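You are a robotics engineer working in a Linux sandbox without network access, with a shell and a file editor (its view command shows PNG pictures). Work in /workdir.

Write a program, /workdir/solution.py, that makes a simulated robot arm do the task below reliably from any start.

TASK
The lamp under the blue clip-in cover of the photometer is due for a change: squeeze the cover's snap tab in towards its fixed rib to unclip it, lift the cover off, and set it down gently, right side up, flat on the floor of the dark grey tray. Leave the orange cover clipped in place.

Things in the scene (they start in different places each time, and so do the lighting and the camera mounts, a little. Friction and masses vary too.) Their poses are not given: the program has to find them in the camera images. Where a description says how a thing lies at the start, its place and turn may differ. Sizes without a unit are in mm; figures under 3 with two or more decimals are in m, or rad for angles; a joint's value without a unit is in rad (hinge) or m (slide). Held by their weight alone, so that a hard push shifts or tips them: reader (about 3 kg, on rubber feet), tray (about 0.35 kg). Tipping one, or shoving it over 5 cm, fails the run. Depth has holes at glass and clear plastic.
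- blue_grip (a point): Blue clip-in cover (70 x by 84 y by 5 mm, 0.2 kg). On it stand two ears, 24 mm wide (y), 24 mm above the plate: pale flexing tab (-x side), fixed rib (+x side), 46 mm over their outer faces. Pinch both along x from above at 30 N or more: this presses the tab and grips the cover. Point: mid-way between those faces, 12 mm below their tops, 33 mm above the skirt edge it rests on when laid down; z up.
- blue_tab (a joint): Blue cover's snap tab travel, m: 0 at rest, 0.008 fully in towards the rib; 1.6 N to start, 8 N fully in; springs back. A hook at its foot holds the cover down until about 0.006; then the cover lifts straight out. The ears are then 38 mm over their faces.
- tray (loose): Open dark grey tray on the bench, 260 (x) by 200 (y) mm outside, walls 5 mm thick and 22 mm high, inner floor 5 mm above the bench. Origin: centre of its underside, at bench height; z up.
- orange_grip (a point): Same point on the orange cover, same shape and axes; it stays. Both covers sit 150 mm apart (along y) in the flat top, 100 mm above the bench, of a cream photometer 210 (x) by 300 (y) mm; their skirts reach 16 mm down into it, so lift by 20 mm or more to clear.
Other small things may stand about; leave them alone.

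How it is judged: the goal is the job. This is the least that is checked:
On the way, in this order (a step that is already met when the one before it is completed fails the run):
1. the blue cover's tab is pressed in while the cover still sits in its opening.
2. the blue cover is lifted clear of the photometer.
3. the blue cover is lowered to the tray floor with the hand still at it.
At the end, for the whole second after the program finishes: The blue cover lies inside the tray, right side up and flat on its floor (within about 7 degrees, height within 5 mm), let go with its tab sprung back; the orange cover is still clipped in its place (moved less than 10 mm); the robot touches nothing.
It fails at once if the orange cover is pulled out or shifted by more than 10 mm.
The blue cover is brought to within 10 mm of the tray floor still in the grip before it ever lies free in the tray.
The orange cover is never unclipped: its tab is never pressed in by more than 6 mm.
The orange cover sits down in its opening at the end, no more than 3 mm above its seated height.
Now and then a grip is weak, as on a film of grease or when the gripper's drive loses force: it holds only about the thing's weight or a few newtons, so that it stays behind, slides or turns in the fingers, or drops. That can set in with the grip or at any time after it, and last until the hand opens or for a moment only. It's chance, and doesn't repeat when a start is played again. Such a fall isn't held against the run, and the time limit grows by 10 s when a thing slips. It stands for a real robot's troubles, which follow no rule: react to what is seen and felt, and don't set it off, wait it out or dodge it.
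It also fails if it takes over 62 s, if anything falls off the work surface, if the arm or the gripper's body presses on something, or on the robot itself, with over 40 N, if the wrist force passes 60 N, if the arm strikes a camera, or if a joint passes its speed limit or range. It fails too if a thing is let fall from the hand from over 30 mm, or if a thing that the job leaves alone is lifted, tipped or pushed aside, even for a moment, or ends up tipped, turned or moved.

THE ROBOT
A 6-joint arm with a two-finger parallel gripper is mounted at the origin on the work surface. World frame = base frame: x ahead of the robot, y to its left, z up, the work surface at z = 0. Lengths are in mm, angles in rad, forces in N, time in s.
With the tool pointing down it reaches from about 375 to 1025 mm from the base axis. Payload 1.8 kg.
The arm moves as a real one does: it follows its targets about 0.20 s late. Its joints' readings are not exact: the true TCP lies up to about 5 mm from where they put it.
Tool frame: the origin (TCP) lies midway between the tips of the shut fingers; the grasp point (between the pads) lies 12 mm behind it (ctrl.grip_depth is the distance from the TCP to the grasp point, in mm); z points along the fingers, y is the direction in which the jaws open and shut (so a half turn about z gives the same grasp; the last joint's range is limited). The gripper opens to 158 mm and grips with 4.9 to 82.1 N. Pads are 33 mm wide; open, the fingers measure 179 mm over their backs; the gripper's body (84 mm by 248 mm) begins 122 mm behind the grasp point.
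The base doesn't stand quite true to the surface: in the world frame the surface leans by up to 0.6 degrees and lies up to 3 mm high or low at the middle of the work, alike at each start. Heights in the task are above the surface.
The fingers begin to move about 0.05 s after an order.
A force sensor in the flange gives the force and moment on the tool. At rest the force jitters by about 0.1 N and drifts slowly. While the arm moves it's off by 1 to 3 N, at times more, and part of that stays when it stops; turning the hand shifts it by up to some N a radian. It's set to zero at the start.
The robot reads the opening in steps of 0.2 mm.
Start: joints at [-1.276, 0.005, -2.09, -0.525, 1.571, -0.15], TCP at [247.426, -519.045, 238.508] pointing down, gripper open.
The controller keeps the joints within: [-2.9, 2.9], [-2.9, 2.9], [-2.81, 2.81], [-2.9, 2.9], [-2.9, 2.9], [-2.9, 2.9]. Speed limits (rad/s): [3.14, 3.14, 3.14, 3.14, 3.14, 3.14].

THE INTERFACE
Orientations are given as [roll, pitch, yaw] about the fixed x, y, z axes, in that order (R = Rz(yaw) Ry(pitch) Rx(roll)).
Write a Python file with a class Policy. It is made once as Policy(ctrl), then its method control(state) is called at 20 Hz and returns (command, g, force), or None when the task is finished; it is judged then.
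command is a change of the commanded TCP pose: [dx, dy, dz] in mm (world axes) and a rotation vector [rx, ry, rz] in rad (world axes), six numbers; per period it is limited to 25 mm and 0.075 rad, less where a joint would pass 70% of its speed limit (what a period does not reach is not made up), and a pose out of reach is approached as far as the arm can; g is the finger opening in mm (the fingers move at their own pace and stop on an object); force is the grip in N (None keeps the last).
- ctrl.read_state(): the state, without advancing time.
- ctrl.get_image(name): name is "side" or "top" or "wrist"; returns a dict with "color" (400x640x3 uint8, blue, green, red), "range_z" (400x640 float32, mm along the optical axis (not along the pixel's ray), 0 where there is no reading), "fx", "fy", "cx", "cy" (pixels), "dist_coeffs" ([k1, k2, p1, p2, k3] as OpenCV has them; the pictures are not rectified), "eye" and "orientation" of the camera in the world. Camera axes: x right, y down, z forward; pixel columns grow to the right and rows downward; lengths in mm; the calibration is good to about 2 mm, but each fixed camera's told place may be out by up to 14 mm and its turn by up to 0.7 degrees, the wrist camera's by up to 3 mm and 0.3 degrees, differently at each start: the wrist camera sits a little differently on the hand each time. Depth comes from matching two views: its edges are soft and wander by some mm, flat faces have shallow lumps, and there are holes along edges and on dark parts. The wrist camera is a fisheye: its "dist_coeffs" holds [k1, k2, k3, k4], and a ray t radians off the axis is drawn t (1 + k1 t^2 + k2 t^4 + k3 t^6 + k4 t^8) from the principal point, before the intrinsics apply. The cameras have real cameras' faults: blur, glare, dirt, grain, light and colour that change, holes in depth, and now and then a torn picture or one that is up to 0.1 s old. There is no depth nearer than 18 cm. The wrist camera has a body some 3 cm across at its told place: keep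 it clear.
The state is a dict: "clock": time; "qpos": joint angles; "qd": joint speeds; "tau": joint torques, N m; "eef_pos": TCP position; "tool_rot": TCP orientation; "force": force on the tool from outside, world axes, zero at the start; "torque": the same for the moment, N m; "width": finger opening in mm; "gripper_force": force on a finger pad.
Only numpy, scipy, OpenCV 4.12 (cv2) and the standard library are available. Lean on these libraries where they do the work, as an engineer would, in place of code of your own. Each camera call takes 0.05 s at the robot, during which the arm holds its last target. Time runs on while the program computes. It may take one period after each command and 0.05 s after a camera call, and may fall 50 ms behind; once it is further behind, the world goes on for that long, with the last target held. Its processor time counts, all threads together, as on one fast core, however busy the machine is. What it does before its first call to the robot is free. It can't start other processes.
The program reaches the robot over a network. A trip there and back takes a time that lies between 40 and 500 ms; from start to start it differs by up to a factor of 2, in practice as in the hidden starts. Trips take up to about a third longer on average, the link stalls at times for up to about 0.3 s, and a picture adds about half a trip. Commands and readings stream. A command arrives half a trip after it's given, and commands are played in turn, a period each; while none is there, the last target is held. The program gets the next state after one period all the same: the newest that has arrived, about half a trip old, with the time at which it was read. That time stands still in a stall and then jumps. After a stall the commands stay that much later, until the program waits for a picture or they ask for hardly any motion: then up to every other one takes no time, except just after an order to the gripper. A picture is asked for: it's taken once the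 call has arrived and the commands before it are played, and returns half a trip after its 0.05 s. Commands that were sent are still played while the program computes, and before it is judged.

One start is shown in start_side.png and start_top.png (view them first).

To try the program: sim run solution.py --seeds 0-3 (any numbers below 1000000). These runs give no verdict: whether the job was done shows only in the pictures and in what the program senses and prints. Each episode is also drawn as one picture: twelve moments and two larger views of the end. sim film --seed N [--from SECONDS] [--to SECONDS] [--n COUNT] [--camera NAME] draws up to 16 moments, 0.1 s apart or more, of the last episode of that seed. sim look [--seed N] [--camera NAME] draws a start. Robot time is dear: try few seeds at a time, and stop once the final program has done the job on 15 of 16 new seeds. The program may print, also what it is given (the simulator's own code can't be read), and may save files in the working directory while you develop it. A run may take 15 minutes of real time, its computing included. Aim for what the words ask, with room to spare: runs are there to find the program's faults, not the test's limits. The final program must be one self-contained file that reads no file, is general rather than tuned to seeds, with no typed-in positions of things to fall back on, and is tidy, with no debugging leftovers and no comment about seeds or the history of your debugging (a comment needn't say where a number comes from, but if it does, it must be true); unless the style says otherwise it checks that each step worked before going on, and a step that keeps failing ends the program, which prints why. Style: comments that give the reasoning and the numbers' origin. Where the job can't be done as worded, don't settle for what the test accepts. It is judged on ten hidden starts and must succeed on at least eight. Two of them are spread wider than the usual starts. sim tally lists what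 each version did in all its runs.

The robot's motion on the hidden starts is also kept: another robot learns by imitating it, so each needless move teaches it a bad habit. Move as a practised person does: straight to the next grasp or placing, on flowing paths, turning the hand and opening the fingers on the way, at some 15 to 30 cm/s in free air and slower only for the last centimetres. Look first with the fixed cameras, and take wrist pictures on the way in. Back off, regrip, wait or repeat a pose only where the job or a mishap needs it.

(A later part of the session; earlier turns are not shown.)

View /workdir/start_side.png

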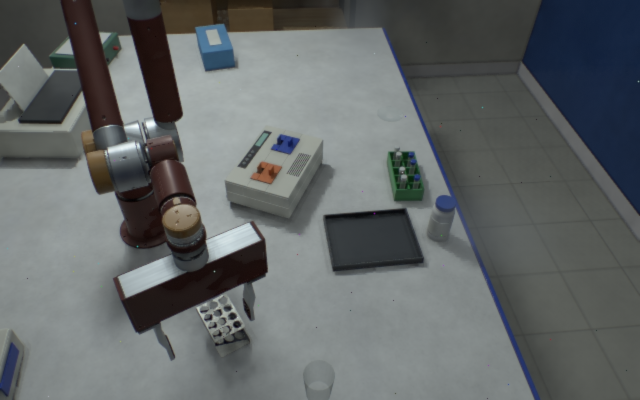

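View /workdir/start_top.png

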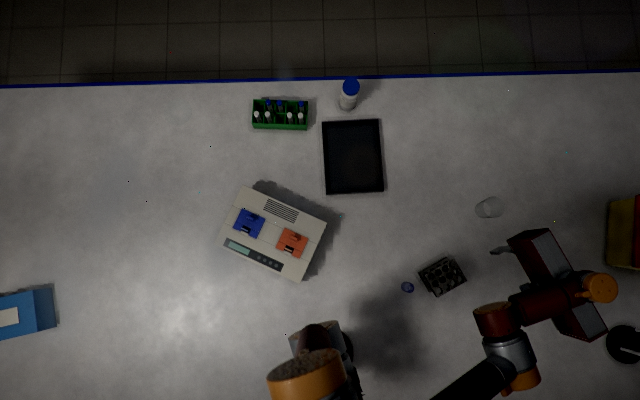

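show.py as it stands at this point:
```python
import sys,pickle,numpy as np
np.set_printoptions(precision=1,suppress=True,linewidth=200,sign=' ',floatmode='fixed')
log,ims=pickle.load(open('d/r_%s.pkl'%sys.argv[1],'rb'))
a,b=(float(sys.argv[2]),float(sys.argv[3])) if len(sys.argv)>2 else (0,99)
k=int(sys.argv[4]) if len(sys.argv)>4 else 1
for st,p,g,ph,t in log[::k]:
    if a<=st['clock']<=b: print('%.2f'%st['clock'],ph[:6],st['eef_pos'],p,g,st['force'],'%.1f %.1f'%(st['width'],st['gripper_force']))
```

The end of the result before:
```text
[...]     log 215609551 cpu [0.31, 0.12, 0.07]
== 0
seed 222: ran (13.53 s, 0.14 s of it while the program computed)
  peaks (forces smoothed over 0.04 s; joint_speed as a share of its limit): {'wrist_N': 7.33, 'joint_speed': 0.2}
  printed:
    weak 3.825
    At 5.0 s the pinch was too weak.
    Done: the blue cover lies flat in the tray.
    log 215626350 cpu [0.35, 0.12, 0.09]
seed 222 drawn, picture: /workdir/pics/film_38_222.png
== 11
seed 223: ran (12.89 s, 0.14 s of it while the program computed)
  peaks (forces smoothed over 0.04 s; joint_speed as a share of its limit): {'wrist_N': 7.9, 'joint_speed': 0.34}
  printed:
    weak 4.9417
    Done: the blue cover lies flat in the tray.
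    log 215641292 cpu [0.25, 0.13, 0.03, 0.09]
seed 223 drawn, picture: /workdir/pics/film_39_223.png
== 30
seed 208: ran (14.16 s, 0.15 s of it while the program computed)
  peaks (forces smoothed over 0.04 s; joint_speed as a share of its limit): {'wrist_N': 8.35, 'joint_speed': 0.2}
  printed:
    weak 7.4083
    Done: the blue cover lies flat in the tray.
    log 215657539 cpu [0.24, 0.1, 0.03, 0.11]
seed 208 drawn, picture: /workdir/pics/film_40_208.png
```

```bash
cd /workdir; OMP_NUM_THREADS=1 python3 t2.py 22; python3 show.py 215641292 4.7 10.5 3;  python3 show.py 215626350 3.7 6.5 2; cat solution.py; awk 'length>105' solution.py
```

```text
d/r_215558374.pkl scores 0.86 1.65 maxobs 146 4
    [555.2 225.5 105.6] tilt 0.5 yaw 0.02 [(561, -0.9)] rough 0.77 blue 0.75 bg 0.00 jaw 0.2 True lag [-3.5 -4.2  3.9] 
   held [ -0.5 -12.4  -5.7] 0.6 floor 3.3 tcp lag [0.6 0.1 5.3]
    [576.8 -46.1  24.7] tilt 0.7 yaw 0.02 [(591, 0.5)] rough 0.80 blue 0.74 bg 0.05 jaw 0.7 True lag [-1.1  0.1 -4.1] True 1.50 [-2.8  2.1 -2.7]
    lateral in lift 2.1218458744551714 maxF 10.0 minr 427 q6 1.79
d/r_215574881.pkl scores 0.83 1.60 maxobs 196 4
    [535.5 -26.6 105.2] tilt 0.5 yaw -0.06 [(576, -0.8)] rough 0.81 blue 0.65 bg -0.03 jaw 0.5 True lag [-4.1 -3.4  4.1] 
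   held [ -2.1 -11.3  -5.8] 0.2 floor 6.5 tcp lag [-0.6 -2.2  4. ]
    [587.  292.1  27.8] tilt 0.4 yaw -0.07 [(595, 0.7)] rough 0.86 blue 0.65 bg 0.05 jaw 1.0 True lag [-0.6 -0.2 -4.3] True 1.37 [ 1.  -8.1 -5.8]
    lateral in lift 314.7351414050777 maxF 9.2 minr 470 q6 1.96
d/r_215591615.pkl scores 0.85 1.39 maxobs 178 4
    [ 580.8 -219.1  100.6] tilt 0.4 yaw -0.80 [(701, -0.6)] rough 0.82 blue 0.70 bg -0.02 jaw 2.5 True lag [-4.9 -1.6  3.9] 
   held [-9.9 -5.5 -5.5] 0.4 floor 3.0 tcp lag [-0.4  1.7  5.7]
    [598.9 260.3  24.2] tilt 0.4 yaw -0.79 [(701, 0.8)] rough 0.83 blue 0.66 bg 0.02 jaw 2.7 True lag [-0.6 -0.3 -4.5] True 1.21 [-0.9 -4.3 -2.2]
    lateral in lift 480.9037138670296 maxF 8.6 minr 551 q6 2.64
d/r_215609551.pkl scores 0.79 1.31 maxobs 147 4
    [431.2 145.9 105.8] tilt 0.5 yaw -0.01 [(561, -0.7)] rough 0.80 blue 0.77 bg -0.02 jaw -1.4 True lag [ 0.  -2.9  6.2] 
   held [  0.6 -13.   -5.6] 0.8 floor 2.4 tcp lag [0.3 3.6 3.7]
    [ 452.6 -253.4   23.7] tilt 0.6 yaw -0.00 [(581, 1.0)] rough 0.83 blue 0.73 bg 0.07 jaw -0.7 True lag [-1.8  1.3 -5.6] True 1.29 [ 7.4 -2.6 -1.7]
    lateral in lift 1.495068658396965 maxF 9.9 minr 420 q6 1.74
d/r_215626350.pkl scores 0.82 1.65 maxobs 144 4
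    [ 490.1 -263.8  103.8] tilt 0.2 yaw 0.34 [(672, -0.9)] rough 0.79 blue 0.70 bg -0.01 jaw 2.6 True lag [-2.2 -1.8  3.6] 
   held [  1.7 -13.2  -4.1] 0.7 floor 6.4 tcp lag [1.1 0.8 9.4]
    [589.7 233.8  27.6] tilt 0.2 yaw 0.34 [(679, 0.7)] rough 0.82 blue 0.67 bg 0.03 jaw 2.7 True lag [-0.9  0.1 -4.6] True 1.31 [-3.7  4.2 -5.6]
    lateral in lift 1.6156858957436897 maxF 9.7 minr 535 q6 1.47
d/r_215641292.pkl scores 0.85 1.26 maxobs 146 4
    [ 447.5 -163.5  100.5] tilt 0.6 yaw -0.15 [(611, -0.7)] rough 0.79 blue 0.67 bg -0.02 jaw 1.0 True lag [-2.6 -4.5  6.7] 
4.74 pinch [ 450.7 -164.2  106.1] [ 450.4 -164.0  105.5] 20.0 [-0.4 -0.2 -0.0] 57.5 0.0
4.89 carry [ 451.1 -164.2  106.2] [ 450.4 -164.0  108.3] 20.0 [-0.1 -0.5  1.0] 37.2 40.0
5.03 carry [ 451.0 -164.3  106.2] [ 450.4 -164.0  116.5] 20.0 [-0.7 -0.1  2.6] 37.2 40.0
5.20 carry [ 450.9 -164.3  106.1] [ 450.4 -164.0  124.7] 20.0 [-0.8 -0.1  0.8] 39.3 5.6
5.35 carry [ 449.1 -163.5  105.8] [ 450.4 -164.0  138.1] 20.0 [-0.4 -1.7 -1.6] 42.3 4.7
5.50 carry [ 445.6 -161.9  109.8] [ 450.5 -162.0  163.3] 20.0 [-1.1 -1.6 -7.9] 43.4 4.8
5.64 carry [ 449.1 -162.9  121.0] [ 452.1 -132.4  178.1] 20.0 [-1.0 -0.0 -1.2] 41.4 4.9
5.79 carry [ 450.4 -163.5  135.3] [453.9 -98.1 180.0] 20.0 [-0.9 -0.4 -3.6] 41.7 5.0
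5.95 carry [ 450.6 -161.7  157.7] [455.7 -63.7 180.0] 20.0 [-1.3 -2.1 -1.7] 41.7 4.9
6.10 carry [ 452.7 -140.4  173.7] [457.5 -29.2 180.0] 20.0 [-0.3 -1.5 -2.0] 41.9 4.9
6.24 carry [ 456.8 -112.2  181.7] [ 459.3    5.2  180.0] 20.0 [ 0.0 -2.0 -2.2] 41.9 4.9
6.39 carry [459.4 -78.5 183.9] [ 461.1   39.6  180.0] 20.0 [-0.9 -0.4 -2.2] 41.9 4.9
6.55 carry [461.6 -41.8 184.3] [ 462.9   74.1  180.0] 20.0 [-0.8 -0.5 -1.1] 41.9 4.9
6.70 carry [463.3  -6.9 184.3] [ 464.7  108.5  180.0] 20.0 [-1.4 -1.5 -1.9] 41.9 4.9
6.84 carry [ 462.7   26.2  183.7] [ 466.6  142.9  180.0] 20.0 [-1.3 -1.9 -1.3] 41.9 4.9
7.00 carry [ 463.3   62.6  182.9] [ 468.4  177.4  180.0] 20.0 [-1.1 -1.8 -1.5] 41.9 4.9
7.01 carry [ 463.4   64.5  182.9] [ 470.2  211.8  179.2] 20.0 [-0.7 -1.3 -1.9] 41.9 4.9
7.28 carry [ 465.5  126.9  182.0] [ 471.9  244.7  170.0] 20.0 [ 0.5  0.3 -1.3] 41.9 4.9
7.44 carry [ 466.7  145.2  181.8] [ 473.2  268.4  145.8] 20.0 [-0.9 -2.3 -1.7] 41.9 4.9
7.58 carry [ 467.9  164.2  180.9] [ 473.5  275.6  112.4] 20.0 [-0.7 -2.2 -2.0] 41.9 4.9
7.72 carry [ 469.9  194.0  180.2] [ 473.5  275.7   79.2] 20.0 [ 0.4 -1.4 -1.8] 41.9 4.9
7.89 carry [ 472.8  229.9  173.8] [ 473.5  275.7   56.5] 20.0 [-1.7 -0.4 -1.0] 41.9 4.9
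8.04 carry [ 474.6  256.3  155.3] [ 473.5  275.7   46.5] 20.0 [-0.6 -0.2 -0.9] 41.9 4.9
8.20 set_do [ 479.4  271.8  127.7] [ 473.5  275.7   45.5] 20.0 [-0.9  0.3  0.2] 41.9 4.9
8.86 set_do [ 475.6  276.1   48.0] [ 473.5  275.7   43.0] 20.0 [-1.0  0.1 -1.3] 41.9 4.9
9.02 set_do [ 474.6  276.1   46.8] [ 473.5  275.7   35.2] 20.0 [-0.6 -0.8 -1.0] 41.9 4.9
9.18 set_do [ 474.2  276.1   45.9] [ 473.5  275.7   32.8] 20.0 [-0.9 -0.1 -1.2] 41.9 4.9
9.20 set_do [ 474.3  276.1   45.6] [ 473.5  275.7   32.8] 20.0 [-0.7 -0.6 -1.3] 41.9 4.9
9.47 set_do [ 473.0  275.5   35.5] [ 473.5  275.7   32.8] 20.0 [-1.1 -0.6 -2.3] 41.9 4.9
9.61 set_do [ 474.0  276.0   34.3] [ 473.5  275.7   32.8] 20.0 [-0.7 -0.9  0.1] 41.7 4.9
9.77 let_go [ 474.4  276.0   33.8] [ 473.5  275.7   32.8] 64.0 [-1.2 -0.3  0.6] 41.7 4.9
9.93 let_go [ 474.5  276.1   33.7] [ 473.5  275.7   32.8] 64.0 [-1.5 -0.5  2.5] 41.7 4.9
10.05 let_go [ 473.9  276.4   33.3] [ 473.5  275.7   32.8] 64.0 [-2.2  0.6  4.4] 43.6 2.5
10.22 let_go [ 473.2  275.6   32.5] [ 473.5  275.7   38.4] 64.0 [-1.1  0.0  0.1] 63.2 0.0
10.37 let_go [ 473.2  275.6   32.5] [ 473.5  275.7   55.2] 64.0 [-1.0  0.6  0.2] 63.9 0.0
3.73 reach_ [ 494.8 -262.8  118.4] [ 494.5 -262.3  108.8] 64.0 [ 0.5  0.3  0.9] 63.9 0.0
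3.83 pinch [ 494.5 -262.5  113.3] [ 494.5 -262.3  108.8] 20.0 [ 0.6  1.1 -0.0] 63.9 0.0
3.93 pinch [ 494.5 -262.4  110.6] [ 494.5 -262.3  108.8] 20.0 [ 0.3  0.6  0.7] 63.9 0.0
4.03 pinch [ 494.8 -262.6  109.9] [ 494.5 -262.3  108.8] 20.0 [ 0.7  0.2  0.6] 63.9 0.0
4.12 pinch [ 494.7 -262.6  109.5] [ 494.5 -262.3  108.8] 20.0 [-0.5  2.1  2.8] 51.9 0.9
4.22 pinch [ 494.9 -262.8  109.5] [ 494.5 -262.3  108.8] 20.0 [ 0.8 -0.8  0.6] 41.9 4.8
4.33 pinch [ 495.0 -262.7  109.5] [ 494.5 -262.3  108.8] 20.0 [ 0.6  0.3  1.7] 41.7 4.9
4.44 pinch [ 495.0 -262.7  109.5] [ 494.5 -262.3  108.8] 20.0 [ 0.4  0.8  2.7] 41.7 4.9
4.53 pinch [ 495.1 -262.7  109.5] [ 494.5 -262.3  108.8] 20.0 [ 0.4  1.1  2.8] 41.5 4.9
4.63 pinch [ 495.0 -262.7  109.4] [ 494.5 -262.3  108.8] 20.0 [ 0.1  0.9  3.5] 41.7 4.9
4.73 pinch [ 495.0 -262.7  109.5] [ 494.5 -262.3  108.8] 20.0 [ 0.2  0.8  4.3] 41.7 4.9
4.83 pinch [ 495.1 -262.7  109.4] [ 494.5 -262.3  108.8] 20.0 [-0.0  1.0  4.7] 41.5 4.9
4.93 pinch [ 495.1 -262.7  109.4] [ 494.5 -262.3  108.8] 20.0 [-0.4  0.8  5.3] 41.5 4.9
5.03 pinch [ 495.1 -262.7  109.4] [ 494.5 -262.3  108.8] 64.0 [-0.2  0.8  5.7] 41.5 4.9
5.11 pinch [ 495.1 -262.7  109.4] [ 494.5 -262.3  108.8] 64.0 [-0.2  0.9  5.7] 41.5 4.9
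5.23 pinch [ 495.4 -262.8  109.7] [ 494.5 -262.3  108.8] 64.0 [-0.1  0.7  6.3] 37.2 40.0
5.33 pinch [ 493.8 -263.0  108.6] [ 494.5 -262.3  108.8] 20.0 [-1.9 -2.2 -0.2] 49.3 0.0
5.42 pinch [ 494.0 -260.9  107.6] [ 494.5 -262.3  108.8] 20.0 [ 0.7  1.1  0.1] 62.2 0.0
5.52 pinch [ 493.9 -261.5  107.7] [ 494.5 -262.3  108.8] 20.0 [ 0.3 -0.1  0.4] 63.7 0.0
5.61 pinch [ 493.7 -261.5  107.5] [ 494.5 -262.3  108.8] 20.0 [-0.4 -0.4  0.6] 55.6 0.0
5.73 carry [ 494.5 -261.3  108.1] [ 494.5 -262.3  111.5] 20.0 [ 1.5  1.2  2.1] 37.2 40.0
5.80 carry [ 494.3 -261.5  108.0] [ 494.5 -262.3  116.9] 20.0 [ 0.3  1.2  2.7] 37.2 40.0
5.93 carry [ 494.3 -261.5  108.0] [ 494.5 -262.3  122.3] 20.0 [ 0.3  0.6  2.9] 37.2 40.0
6.03 carry [ 494.2 -261.5  108.0] [ 494.5 -262.3  127.7] 20.0 [ 0.4  0.5  3.1] 37.2 40.0
6.12 carry [ 493.2 -261.0  108.1] [ 494.5 -262.3  134.9] 20.0 [ 1.4 -2.0 -0.6] 37.2 39.8
6.22 carry [ 492.9 -260.2  111.8] [ 494.5 -262.3  147.4] 20.0 [ 3.2 -1.1 -2.7] 37.2 40.0
6.33 carry [ 492.9 -260.3  118.1] [ 495.1 -259.6  164.6] 20.0 [ 1.4  0.4 -1.2] 37.2 40.0
6.43 carry [ 492.9 -260.6  124.3] [ 498.6 -241.3  175.9] 20.0 [ 0.1  0.7 -1.7] 37.2 40.0
"""Unclip the photometer's blue cover and lay it in the tray.

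A fixed camera finds the photometer, the cover and the tray to within some
30 mm. The wrist camera then measures the cover on the way down to it, and the
tray floor on the way down to that. The finger opening tells whether the cover
is held; if it slips, it is looked for and picked up where it lies.

Lengths are in mm, angles in rad, forces in N. The cover's frame has its origin
at the centre of the plate's top face, x from the tab to the rib, and z up.
"""
from collections import namedtuple

import cv2
import numpy as np
from scipy.optimize import least_squares
from scipy.spatial.transform import Rotation

cv2.setNumThreads(1)  # the time of all threads counts, so more would gain nothing

# Sizes from the task description.
READER_SIZE, READER_TOP = (210.0, 300.0), 100.0
TRAY_SIZE, TRAY_RIM, TRAY_FLOOR = (260.0, 200.0), 22.0, 5.0
PLATE_SIZE, PLATE_THICKNESS = (70.0, 84.0), 5.0
EAR_HEIGHT = 24.0
EAR_TOP = READER_TOP + PLATE_THICKNESS + EAR_HEIGHT  # of a seated cover
SKIRT_DEPTH = 21.0  # plate top to skirt edge: 33 - 12
FREE_WIDTH, PINCHED_WIDTH = 46.0, 38.0
UNHOOKED_WIDTH = 40.0  # the hook lets go after 6 of travel
EMPTY_WIDTH = PINCHED_WIDTH - 4  # the pads give by about 1
PINCH_FORCE = 30.0
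# Measured in wrist pictures: the rib's outer face is at x = 21, so the pinched
# ears centre on 21 - 38 / 2, and the tab stands in a notch around x = -24.
PINCH_X, NOTCH_X = 2.0, -24.0

# The robot, from its description. Commands are changes of the commanded pose,
# which starts at the stated pose; the first readings lie 5 mm off that.
PERIOD = 0.05
START_TCP = (247.426, -519.045, 238.508)
START_YAW = -1.126  # first joint less last joint
LAST_JOINT_RANGE = 2.7  # 2.9 with a margin
REACH = (375.0, 1025.0)
# The wrist camera's told pose in the tool frame, read off with the arm at rest. It
# gives the hand's pose at the moment of a picture, which the late state does not.
CAMERA_PLACE = np.array([74.6, -7.5, -228.2])
CAMERA_TURN = Rotation.from_euler("xyz", [-0.2185, 0.0001, 1.5713]).as_matrix()

GRIP_FORCE = 40.0  # a third more than the pinch needs
LOOK_OPENING = 100.0  # the fingers stay out of the camera's view of the plate
ENTRY_OPENING = 64.0  # 5 clear of the tab and 13 clear of the rib
SHUT_OPENING = 20.0  # well short of the ears, so that an empty hand shows
TIP_GAP = 5.0  # fingertips above the plate; the camera's mount may be 3 out
HANG = TIP_GAP + SKIRT_DEPTH  # skirt edge below the fingertips
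LOOK_HEIGHT = EAR_TOP + 60.0  # leaves room to steer out the fixed camera's error
# Skirt above the tray floor for the wrist picture. The fingers overlap the ears by
# 19, so a cover that slips from here on stays between them and is not pressed upon.
HOVER_GAP = 19.0
CLEARANCE = 25.0  # skirt above what it passes; enough even if it slides 19 in the fingers
CRUISE, CARRY, DESCENT, NEAR = 270.0, 230.0, 150.0, 55.0  # mm/s
ACCELERATION = 550.0  # mm/s^2
TURN_RATE = 0.9  # rad/s; the controller allows 1.5
# The sensor is off by up to 3 N in motion, and the skirt was seen to rub with
# 8 N on its way out. The photometer weighs 30 N.
BUMP_FORCE, SNAG_FORCE = 15.0, 25.0
TOUCH_FORCE = 2.0  # the cover's weight, which the floor takes over
MAX_TILT = np.radians(15)  # keeps the ends of the hand's wide body high
BLUE = 0.18  # the plate measured 0.5 to 0.9 in wrist pictures; haze would lower that
MAX_ATTEMPTS = 5

UP = np.array([0.0, 0.0, 1.0])
Pose = namedtuple("Pose", "pos rot")
Rectangle = namedtuple("Rectangle", "centre yaw score")
Scene = namedtuple("Scene", "cover tray obstacles")


class Mishap(Exception):
    """A step did not work, but the cover can be looked for and picked again."""


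class Bump(Mishap):
    """A move was broken off by a force."""


class Failure(Exception):
    """The job cannot go on."""


# ---------------------------------------------------------------- geometry

def turn(yaw):
    return Rotation.from_rotvec(yaw * UP)


def lean(normal):
    """The shortest rotation that takes the vertical to `normal`."""
    return Rotation.align_vectors([normal], [UP])[0]


def heading(rot):
    x_axis = rot.apply([1.0, 0.0, 0.0])
    return np.arctan2(x_axis[1], x_axis[0])


def wrap(angle):
    return (angle + np.pi) % (2 * np.pi) - np.pi


def tilt(normal):
    return np.arccos(np.clip(normal[2], -1.0, 1.0))


def limited(rot, angle):
    """The rotation, cut short at `angle`."""
    return rot ** min(1.0, angle / (rot.magnitude() + 1e-9))


def pointing_down(yaw):
    return Rotation.from_euler("xyz", [np.pi, 0.0, yaw])


def flat_distance(points, centre):
    return np.linalg.norm(points[..., :2] - centre[:2], axis=-1)


def nearest_on_line(points, a, b):
    """For each point, the nearest place on the way from a to b, seen from above."""
    way = (b - a)[:2]
    share = np.clip((points[..., :2] - a[:2]) @ way / (way @ way + 1e-9), 0.0, 1.0)
    return a + share[..., None] * (b - a)


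def around_base(a, b):
    """A corner that bends the way from a to b outwards, if it would run out of reach."""
    nearest = nearest_on_line(np.zeros(2), a, b)
    radius = np.hypot(*nearest[:2])
    if radius > REACH[0] + 35 or min(flat_distance(nearest, a), flat_distance(nearest, b)) < 100:
        return []
    nearest[:2] *= (REACH[0] + 65) / radius
    return [(nearest, 0.6 * flat_distance(nearest, a), 0.6 * flat_distance(nearest, b))]


def fit_plane(points, tolerance):
    """The plane that holds most of the points: a point on it and its upward normal."""
    rng = np.random.default_rng(0)
    few = points[rng.integers(len(points), size=400)]
    a, b, c = points[rng.integers(len(points), size=(3, 80))]
    normals = np.cross(b - a, c - a)
    lengths = np.linalg.norm(normals, axis=1, keepdims=True)
    normals /= lengths + 1e-9
    votes = (np.abs(few @ normals.T - (a * normals).sum(1)) < tolerance).sum(0)
    best = np.argmax(votes * (lengths[:, 0] > 1e-3))
    origin, normal = a[best], normals[best]
    for _ in range(3):
        inliers = points[np.abs((points - origin) @ normal) < tolerance]
        origin = inliers.mean(0)
        normal = np.linalg.eigh((inliers - origin).T @ (inliers - origin))[1][:, 0]
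    return origin, normal if normal[2] > 0 else -normal


def plane_height(plane, xy):
    origin, normal = plane
    return origin[2] - (xy[..., :2] - origin[:2]) @ normal[:2] / normal[2]


def grid(x_range, y_range, cell):
    """Points of the plane z = 0; rows run along y and columns along x."""
    x, y = np.meshgrid(np.arange(*x_range, cell), np.arange(*y_range, cell))
    return np.stack([x, y, np.zeros_like(x)], -1)


def rectangle_distance(xy, centre, yaw, size):
    """How far the points lie outside a rectangle's outline (negative inside)."""
    c, s = np.cos(yaw), np.sin(yaw)
    local = (xy[..., :2] - centre[:2]) @ np.array([[c, -s], [s, c]])
< truncated lines 264-574 >
...ne period's command. While the cover is held, each one checks that it still is."""
        if self.holding:
            if self.state["width"] < EMPTY_WIDTH:
                raise Mishap("the cover slipped out of the fingers")
            self.cover = self.cover._replace(pos=self.state["eef_pos"] - TIP_GAP * UP)
        change = np.concatenate([pos - self.pos, (rot * self.rot.inv()).as_rotvec()])
        self.pos, self.rot = pos, rot
        return change, self.opening, GRIP_FORCE

    def hold(self, seconds, until=lambda: False):
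        """Keep the target for a time, or until a condition is met; returns whether it was."""
        for _ in range(round(seconds / PERIOD)):
            if until():
                return True
            yield self.command(self.pos, self.rot)
        return until()

    def move(self, end, rot=None, corners=(), speed=CRUISE, slow_start=0.0, slow_end=0.0,
             turn_span=(0.0, 1.0), force_limit=BUMP_FORCE, until=lambda: False):
        """Follow a rounded path from rest to rest, turning over `turn_span` of its length.

        The first `slow_start` and last `slow_end` mm are taken at the NEAR speed.
        """
        path = rounded_path(self.pos, list(corners), end)
        along = np.append(0.0, np.cumsum(np.linalg.norm(np.diff(path, axis=0), axis=1)))
        length = max(along[-1], 1e-3)
        start_rot = self.rot
        swing = np.zeros(3) if rot is None else (rot * start_rot.inv()).as_rotvec()

        # The speed limit along the path, and from it the time at each place.
        s = np.linspace(0.0, length, 400)
        limit = np.minimum(speed ** 2, 2 * ACCELERATION * np.minimum(s, length - s))
        # The turn eases in and out, so its peak rate is 1.5 times its mean.
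        turn_from, turn_to = np.multiply(turn_span, length)
        turn_speed = TURN_RATE * (turn_to - turn_from) / (1.5 * np.linalg.norm(swing) + 1e-9)
        zones = [(turn_from, turn_to, turn_speed), (0.0, slow_start, NEAR),
                 (length - slow_end, length, NEAR)]
        for begin, finish, zone_speed in zones:
            outside = np.maximum(begin - s, s - finish).clip(0)
            limit = np.minimum(limit, zone_speed ** 2 + 2 * ACCELERATION * outside)
        v = np.sqrt(limit)
        times = np.append(0.0, np.cumsum(2 * np.diff(s) / (v[1:] + v[:-1])))

        for t in np.linspace(0.0, times[-1], int(np.ceil(times[-1] / PERIOD)) + 1)[1:]:
            if until():
                return
            if np.linalg.norm(self.state["force"]) > force_limit:
                yield from self.give_way()
                raise Bump("the hand met an unexpected force")
            covered = np.interp(t, times, s)
            u = np.clip((covered - turn_from) / (turn_to - turn_from), 0.0, 1.0)
            yield self.command(np.array([np.interp(covered, along, p) for p in path.T]),
                               Rotation.from_rotvec(swing * u * u * (3 - 2 * u)) * start_rot)

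    def give_way(self):
        """Take the target, which runs ahead of the arm, back to where the arm is."""
        arm = self.state["eef_pos"]
        steps = 1 + int(np.linalg.norm(arm - self.pos) / 20)  # 25 a period is the limit
        for step in np.linspace(self.pos, arm, steps + 1)[1:]:
            yield self.command(step, self.rot)

    def release(self):
        self.holding = False
        self.opening = ENTRY_OPENING
        return (yield from self.hold(1.5, until=lambda: self.state["width"] > FREE_WIDTH + 2))

    def last_joint_at(self, place):
        """The last joint's angle once the hand has gone to `place` without turning."""
        here = self.state["eef_pos"]
        base_swing = wrap(np.arctan2(place[1], place[0]) - np.arctan2(here[1], here[0]))
        still_to_turn = wrap(heading(self.rot) - self.state["tool_rot"][2])
        return self.state["qpos"][5] + base_swing - still_to_turn

    def hand_rotation(self, cover):
        """Jaws along the cover's x: of the two such ways, the nearer that the last joint allows."""
        yaw, joint = heading(self.rot), self.last_joint_at(cover.pos)
        turns = [wrap(heading(cover.rot) + side * np.pi / 2 - yaw) for side in (1, -1)]
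        best, other = sorted(turns, key=abs)
        # A small correction may use half of the margin, to spare a half turn of the hand.
        if abs(joint - best) > LAST_JOINT_RANGE + (0.1 if abs(best) < 0.2 else 0.0):
            best = other
        return limited(lean(cover.rot.apply(UP)), MAX_TILT) * pointing_down(yaw + best)

    # ---- looking

    def picture(self, name):
        return View(self.ctrl.get_image(name), name)

    def look_around(self):
        # The top camera has the better view; a second picture gets past a torn one.
        for name in ("top", "top", "side", "top", "side"):
            scene = survey(self.picture(name))
            if scene is not None:
                self.cover, self.tray, self.obstacles = scene
                return
        raise Failure("the fixed cameras do not show the photometer, its blue cover and the tray")

    def look_at_cover(self, radius):
        """Wrist picture, blue patch and pose of the cover; the last two may be None.

        The short hold lets the lagging arm slow down, so that a picture that is
        0.1 s old is still true. A spoilt picture is taken again.
        """
        yield from self.hold(0.15)
        for _ in range(2):
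            view = self.picture("wrist")
            patch = find_blue_patch(view, self.cover.pos, radius)
            pose = None if patch is None else fit_cover(view, patch)
            if pose is not None:
                break
        return view, patch, pose

    def measure_floor(self, view):
        height = tray_floor_height(view, self.tray.centre)
        if height is not None:
            self.tray.centre[2] = height

    def search_from_afar(self):
        """Where the fixed cameras see a cover that fell out of the wrist camera's view."""
        for name in ("side", "top"):
            patch = find_blue_patch(self.picture(name), self.cover.pos, 400)
            if patch is not None:
                return patch
        raise Failure("no camera shows the blue cover")

    # ---- steps

    def go_above(self, cover, aside):
        """Bring the open hand to the looking height, over the cover or `aside` of it."""
        rot = self.hand_rotation(Pose(cover.pos, turn(heading(cover.rot))))
        above = np.append(cover.pos[:2], LOOK_HEIGHT) - rot.apply([aside, 0.0, 0.0])
        if self.pos[2] > LOOK_HEIGHT + 25:  # from high up, arrive heading down
            corners = around_base(self.pos, above + 25 * UP) + [(above + 25 * UP, 150.0, 25.0)]
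        else:  # from among the things, rise clear of them first
            corners = [(np.append(self.pos[:2], LOOK_HEIGHT), 35.0, 35.0)]
        if self.pos[2] > EAR_TOP:
            self.opening = LOOK_OPENING
        yield from self.move(above, rot, corners, force_limit=2 * SNAG_FORCE)

    def find_cover(self, seated):
        """Measure the cover from above, starting where it was last known to be."""
        known = self.cover
        for aside in (0.0, 35.0, 70.0):  # another viewpoint gets round glare or a finger
            yield from self.go_above(self.cover, aside)
            view, patch, pose = yield from self.look_at_cover(80 if seated else 250)
            if pose is not None:
                break
            if patch is None:
                patch = self.search_from_afar()
            self.cover = known._replace(pos=np.median(patch, axis=0))
        else:
            raise Failure("the wrist camera does not show the cover's plate from above")
        if not seated and (tilt(pose.rot.apply(UP)) > np.radians(40) or not ears_up(view, pose)):
            raise Failure("the cover has fallen over, and its ears cannot be pinched from above")
        error = self.rot.apply([0.0, jaw_offset(view, self.state["width"]), 0.0])
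        self.cover = pose._replace(pos=pose.pos - error)
        if seated:
            # The fixed camera is off by much the same amount at the tray.
            shift = self.cover.pos - known.pos
            self.tray = self.tray._replace(centre=self.tray.centre + shift)
            self.obstacles[:, :2] += shift[:2]

    def reach_in(self):
        """Lower the fingers on either side of the ears, lined up well before they get there."""
        cover, rot = self.cover, self.hand_rotation(self.cover)
        axis = -rot.apply(UP)
        # If the cover leans more than the hand, its plate rises towards one fingertip.
        gap = TIP_GAP + 20 * np.linalg.norm(np.cross(axis, cover.rot.apply(UP)))
        grip = cover.pos + cover.rot.apply([PINCH_X, 0.0, gap])
        lined_up = grip + axis * max(50.0, (EAR_TOP + 25 - grip[2]) / axis[2])
        sideways, down = np.linalg.norm(lined_up - self.pos), np.linalg.norm(grip - lined_up)
        self.opening = ENTRY_OPENING
        yield from self.move(grip, rot, [(lined_up, 40.0, 20.0)], DESCENT, slow_end=15.0,
                             turn_span=(0.0, (sideways + 15) / (sideways + down)))
        # The arm makes the last few mm while the order to close is on its way.
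        if not (yield from self.hold(
                2.0, until=lambda: np.linalg.norm(self.state["eef_pos"] - grip) < 5.0)):
            self.pos = self.state["eef_pos"]
            raise Mishap("the hand did not get down to the ears")

    def pinch(self):
        """Close on the ears; the opening shows whether the tab has gone in."""
        def pinched():
            return (EMPTY_WIDTH < self.state["width"] < UNHOOKED_WIDTH
                    and self.state["gripper_force"] > PINCH_FORCE)

        for _ in range(3):
            self.opening = SHUT_OPENING
            self.holding = yield from self.hold(1.2, until=pinched)
            if self.holding:
                return
            if not EMPTY_WIDTH < self.state["width"] < FREE_WIDTH + 2:
                break
            print(f"At {self.state['clock']:.1f} s the pinch was too weak.")
            yield from self.release()  # the fingers are in the right place: just pinch again
        raise Mishap(f"the pinch failed at an opening of {self.state['width']:.0f} mm")

    def carry(self):
        """One arc: straight up out of the opening, across, and down to just over the tray."""
        start, hover = self.pos, self.tray.centre + (HOVER_GAP + HANG) * UP
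        # The plate reaches 55 from its centre, and the obstacles may be 20 out.
        way = nearest_on_line(self.obstacles, start, hover)
        passed = self.obstacles[np.linalg.norm((self.obstacles - way)[:, :2], axis=1) < 75, 2]
        height = max(passed.max(initial=TRAY_RIM) + CLEARANCE + HANG, start[2] + 45, hover[2])
        up, over = np.append(start[:2], height), np.append(hover[:2], height)
        # From the opening the lift is 70. Rounding only the last 25 of it means that
        # the arm, which lags, has the skirt well out before it starts sideways.
        corners = [(up, 25.0, 60.0)] + around_base(up, over) + [(over, 80.0, 70.0)]
        joint = self.last_joint_at(hover)
        excess = joint - np.clip(joint, -LAST_JOINT_RANGE, LAST_JOINT_RANGE)
        upright = pointing_down(heading(self.rot) + excess)
        length = 2 * height - start[2] - hover[2] + flat_distance(up, over)
        try:
            yield from self.move(hover, upright, corners, CARRY, slow_start=20.0,
                                 turn_span=(min(0.7, 45 / length), 1.0), force_limit=SNAG_FORCE)
        except Bump:
            if self.pos[2] > start[2] + SKIRT_DEPTH:  # too high to let go
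                raise Failure("the cover ran into something on its way to the tray") from None
            yield from self.move(start, speed=NEAR, force_limit=np.inf)
            raise Mishap("the cover did not come free") from None

    def set_down(self):
        """Measure the floor and how the cover hangs, then lower it until the floor bears it."""
        yield from self.hold(0.15)
        view = self.picture("wrist")
        # If the picture is spoilt, what was measured at the photometer has to do:
        # it is good to about 5, and the sense of touch makes up for that.
        self.measure_floor(view)
        origin, normal = held_plate(view, self.rot) or (-TIP_GAP * UP, UP)

        # A cover that has turned in the fingers is levelled by tilting the hand.
        level = limited(lean(normal).inv(), MAX_TILT if tilt(normal) > np.radians(3) else 0.0)
        origin, normal = level.apply(origin), level.apply(normal)
        low_corner = max(PLATE_SIZE) / 2 * np.sin(tilt(normal))
        hang = SKIRT_DEPTH + low_corner - plane_height((origin, normal), np.zeros(2))
        contact = self.tray.centre[2] + hang

        in_air = self.state["force"][2]

        def touching():
            # Well above the floor only a clear force counts, for the sensor errs in motion.
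            close = self.state["eef_pos"][2] < contact + 3
            return self.state["force"][2] - in_air > (TOUCH_FORCE if close else 3 * TOUCH_FORCE)

        # The arm gives about 1 mm per 5 N, so aiming 1.5 too low is a light touch.
        for depth in (1.5, 4.5, 8.0):
            yield from self.move(np.append(self.pos[:2], contact - depth), level * self.rot,
                                 speed=NEAR, turn_span=(0.0, 0.6), force_limit=np.inf,
                                 until=touching)
            level = Rotation.identity()
            if (yield from self.hold(1.0, until=touching)):
                if self.pos[2] < self.state["eef_pos"][2] - 4:
                    yield from self.give_way()
                return
        raise Failure("the cover did not meet the tray's floor")

    def let_go(self):
        if not (yield from self.release()):
            raise Failure("the fingers do not open")
        # High enough for the wrist camera to see the whole plate between the fingers.
        yield from self.move(self.pos + 90 * UP, force_limit=2 * SNAG_FORCE)

    def check_result(self):
        """The job allows 7 degrees and 5 mm; a little less is asked here."""
        view, _, pose = yield from self.look_at_cover(150)
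        if pose is None:
            raise Mishap("the cover was not seen lying flat")
        self.cover = pose
        self.measure_floor(view)
        rest = self.tray.centre[2] + SKIRT_DEPTH
        if tilt(pose.rot.apply(UP)) > np.radians(5) or abs(pose.pos[2] - rest) > 4:
            raise Mishap("the cover did not lie flat on the tray's floor")
        if flat_distance(pose.pos, self.tray.centre) > 40:
            raise Mishap("the cover lay too near the tray's wall")
        if not tray_surrounds(view, self.tray, pose.pos):
            raise Failure("the cover lies flat, but the tray is not seen around it")
Traceback (most recent call last):
  File "/workdir/t2.py", line 24, in <module>
    print('   ',c.pos,'tilt %.1f'%np.degrees(tilt(c.rot.apply(UP))),'yaw %.2f'%heading(c.rot),fits,'rough %.2f'%last[0].score,'blue %.2f bg %.2f'%(np.median(b),np.median(v.blueness[near])),'jaw %.1f'%jaw_offset(v,st['width']),ears_up(v,c),'lag',v.eye-rot.apply(CAMERA_PLACE)-p,end=' ')
                ^^^^^
AttributeError: 'NoneType' object has no attribute 'pos'
```

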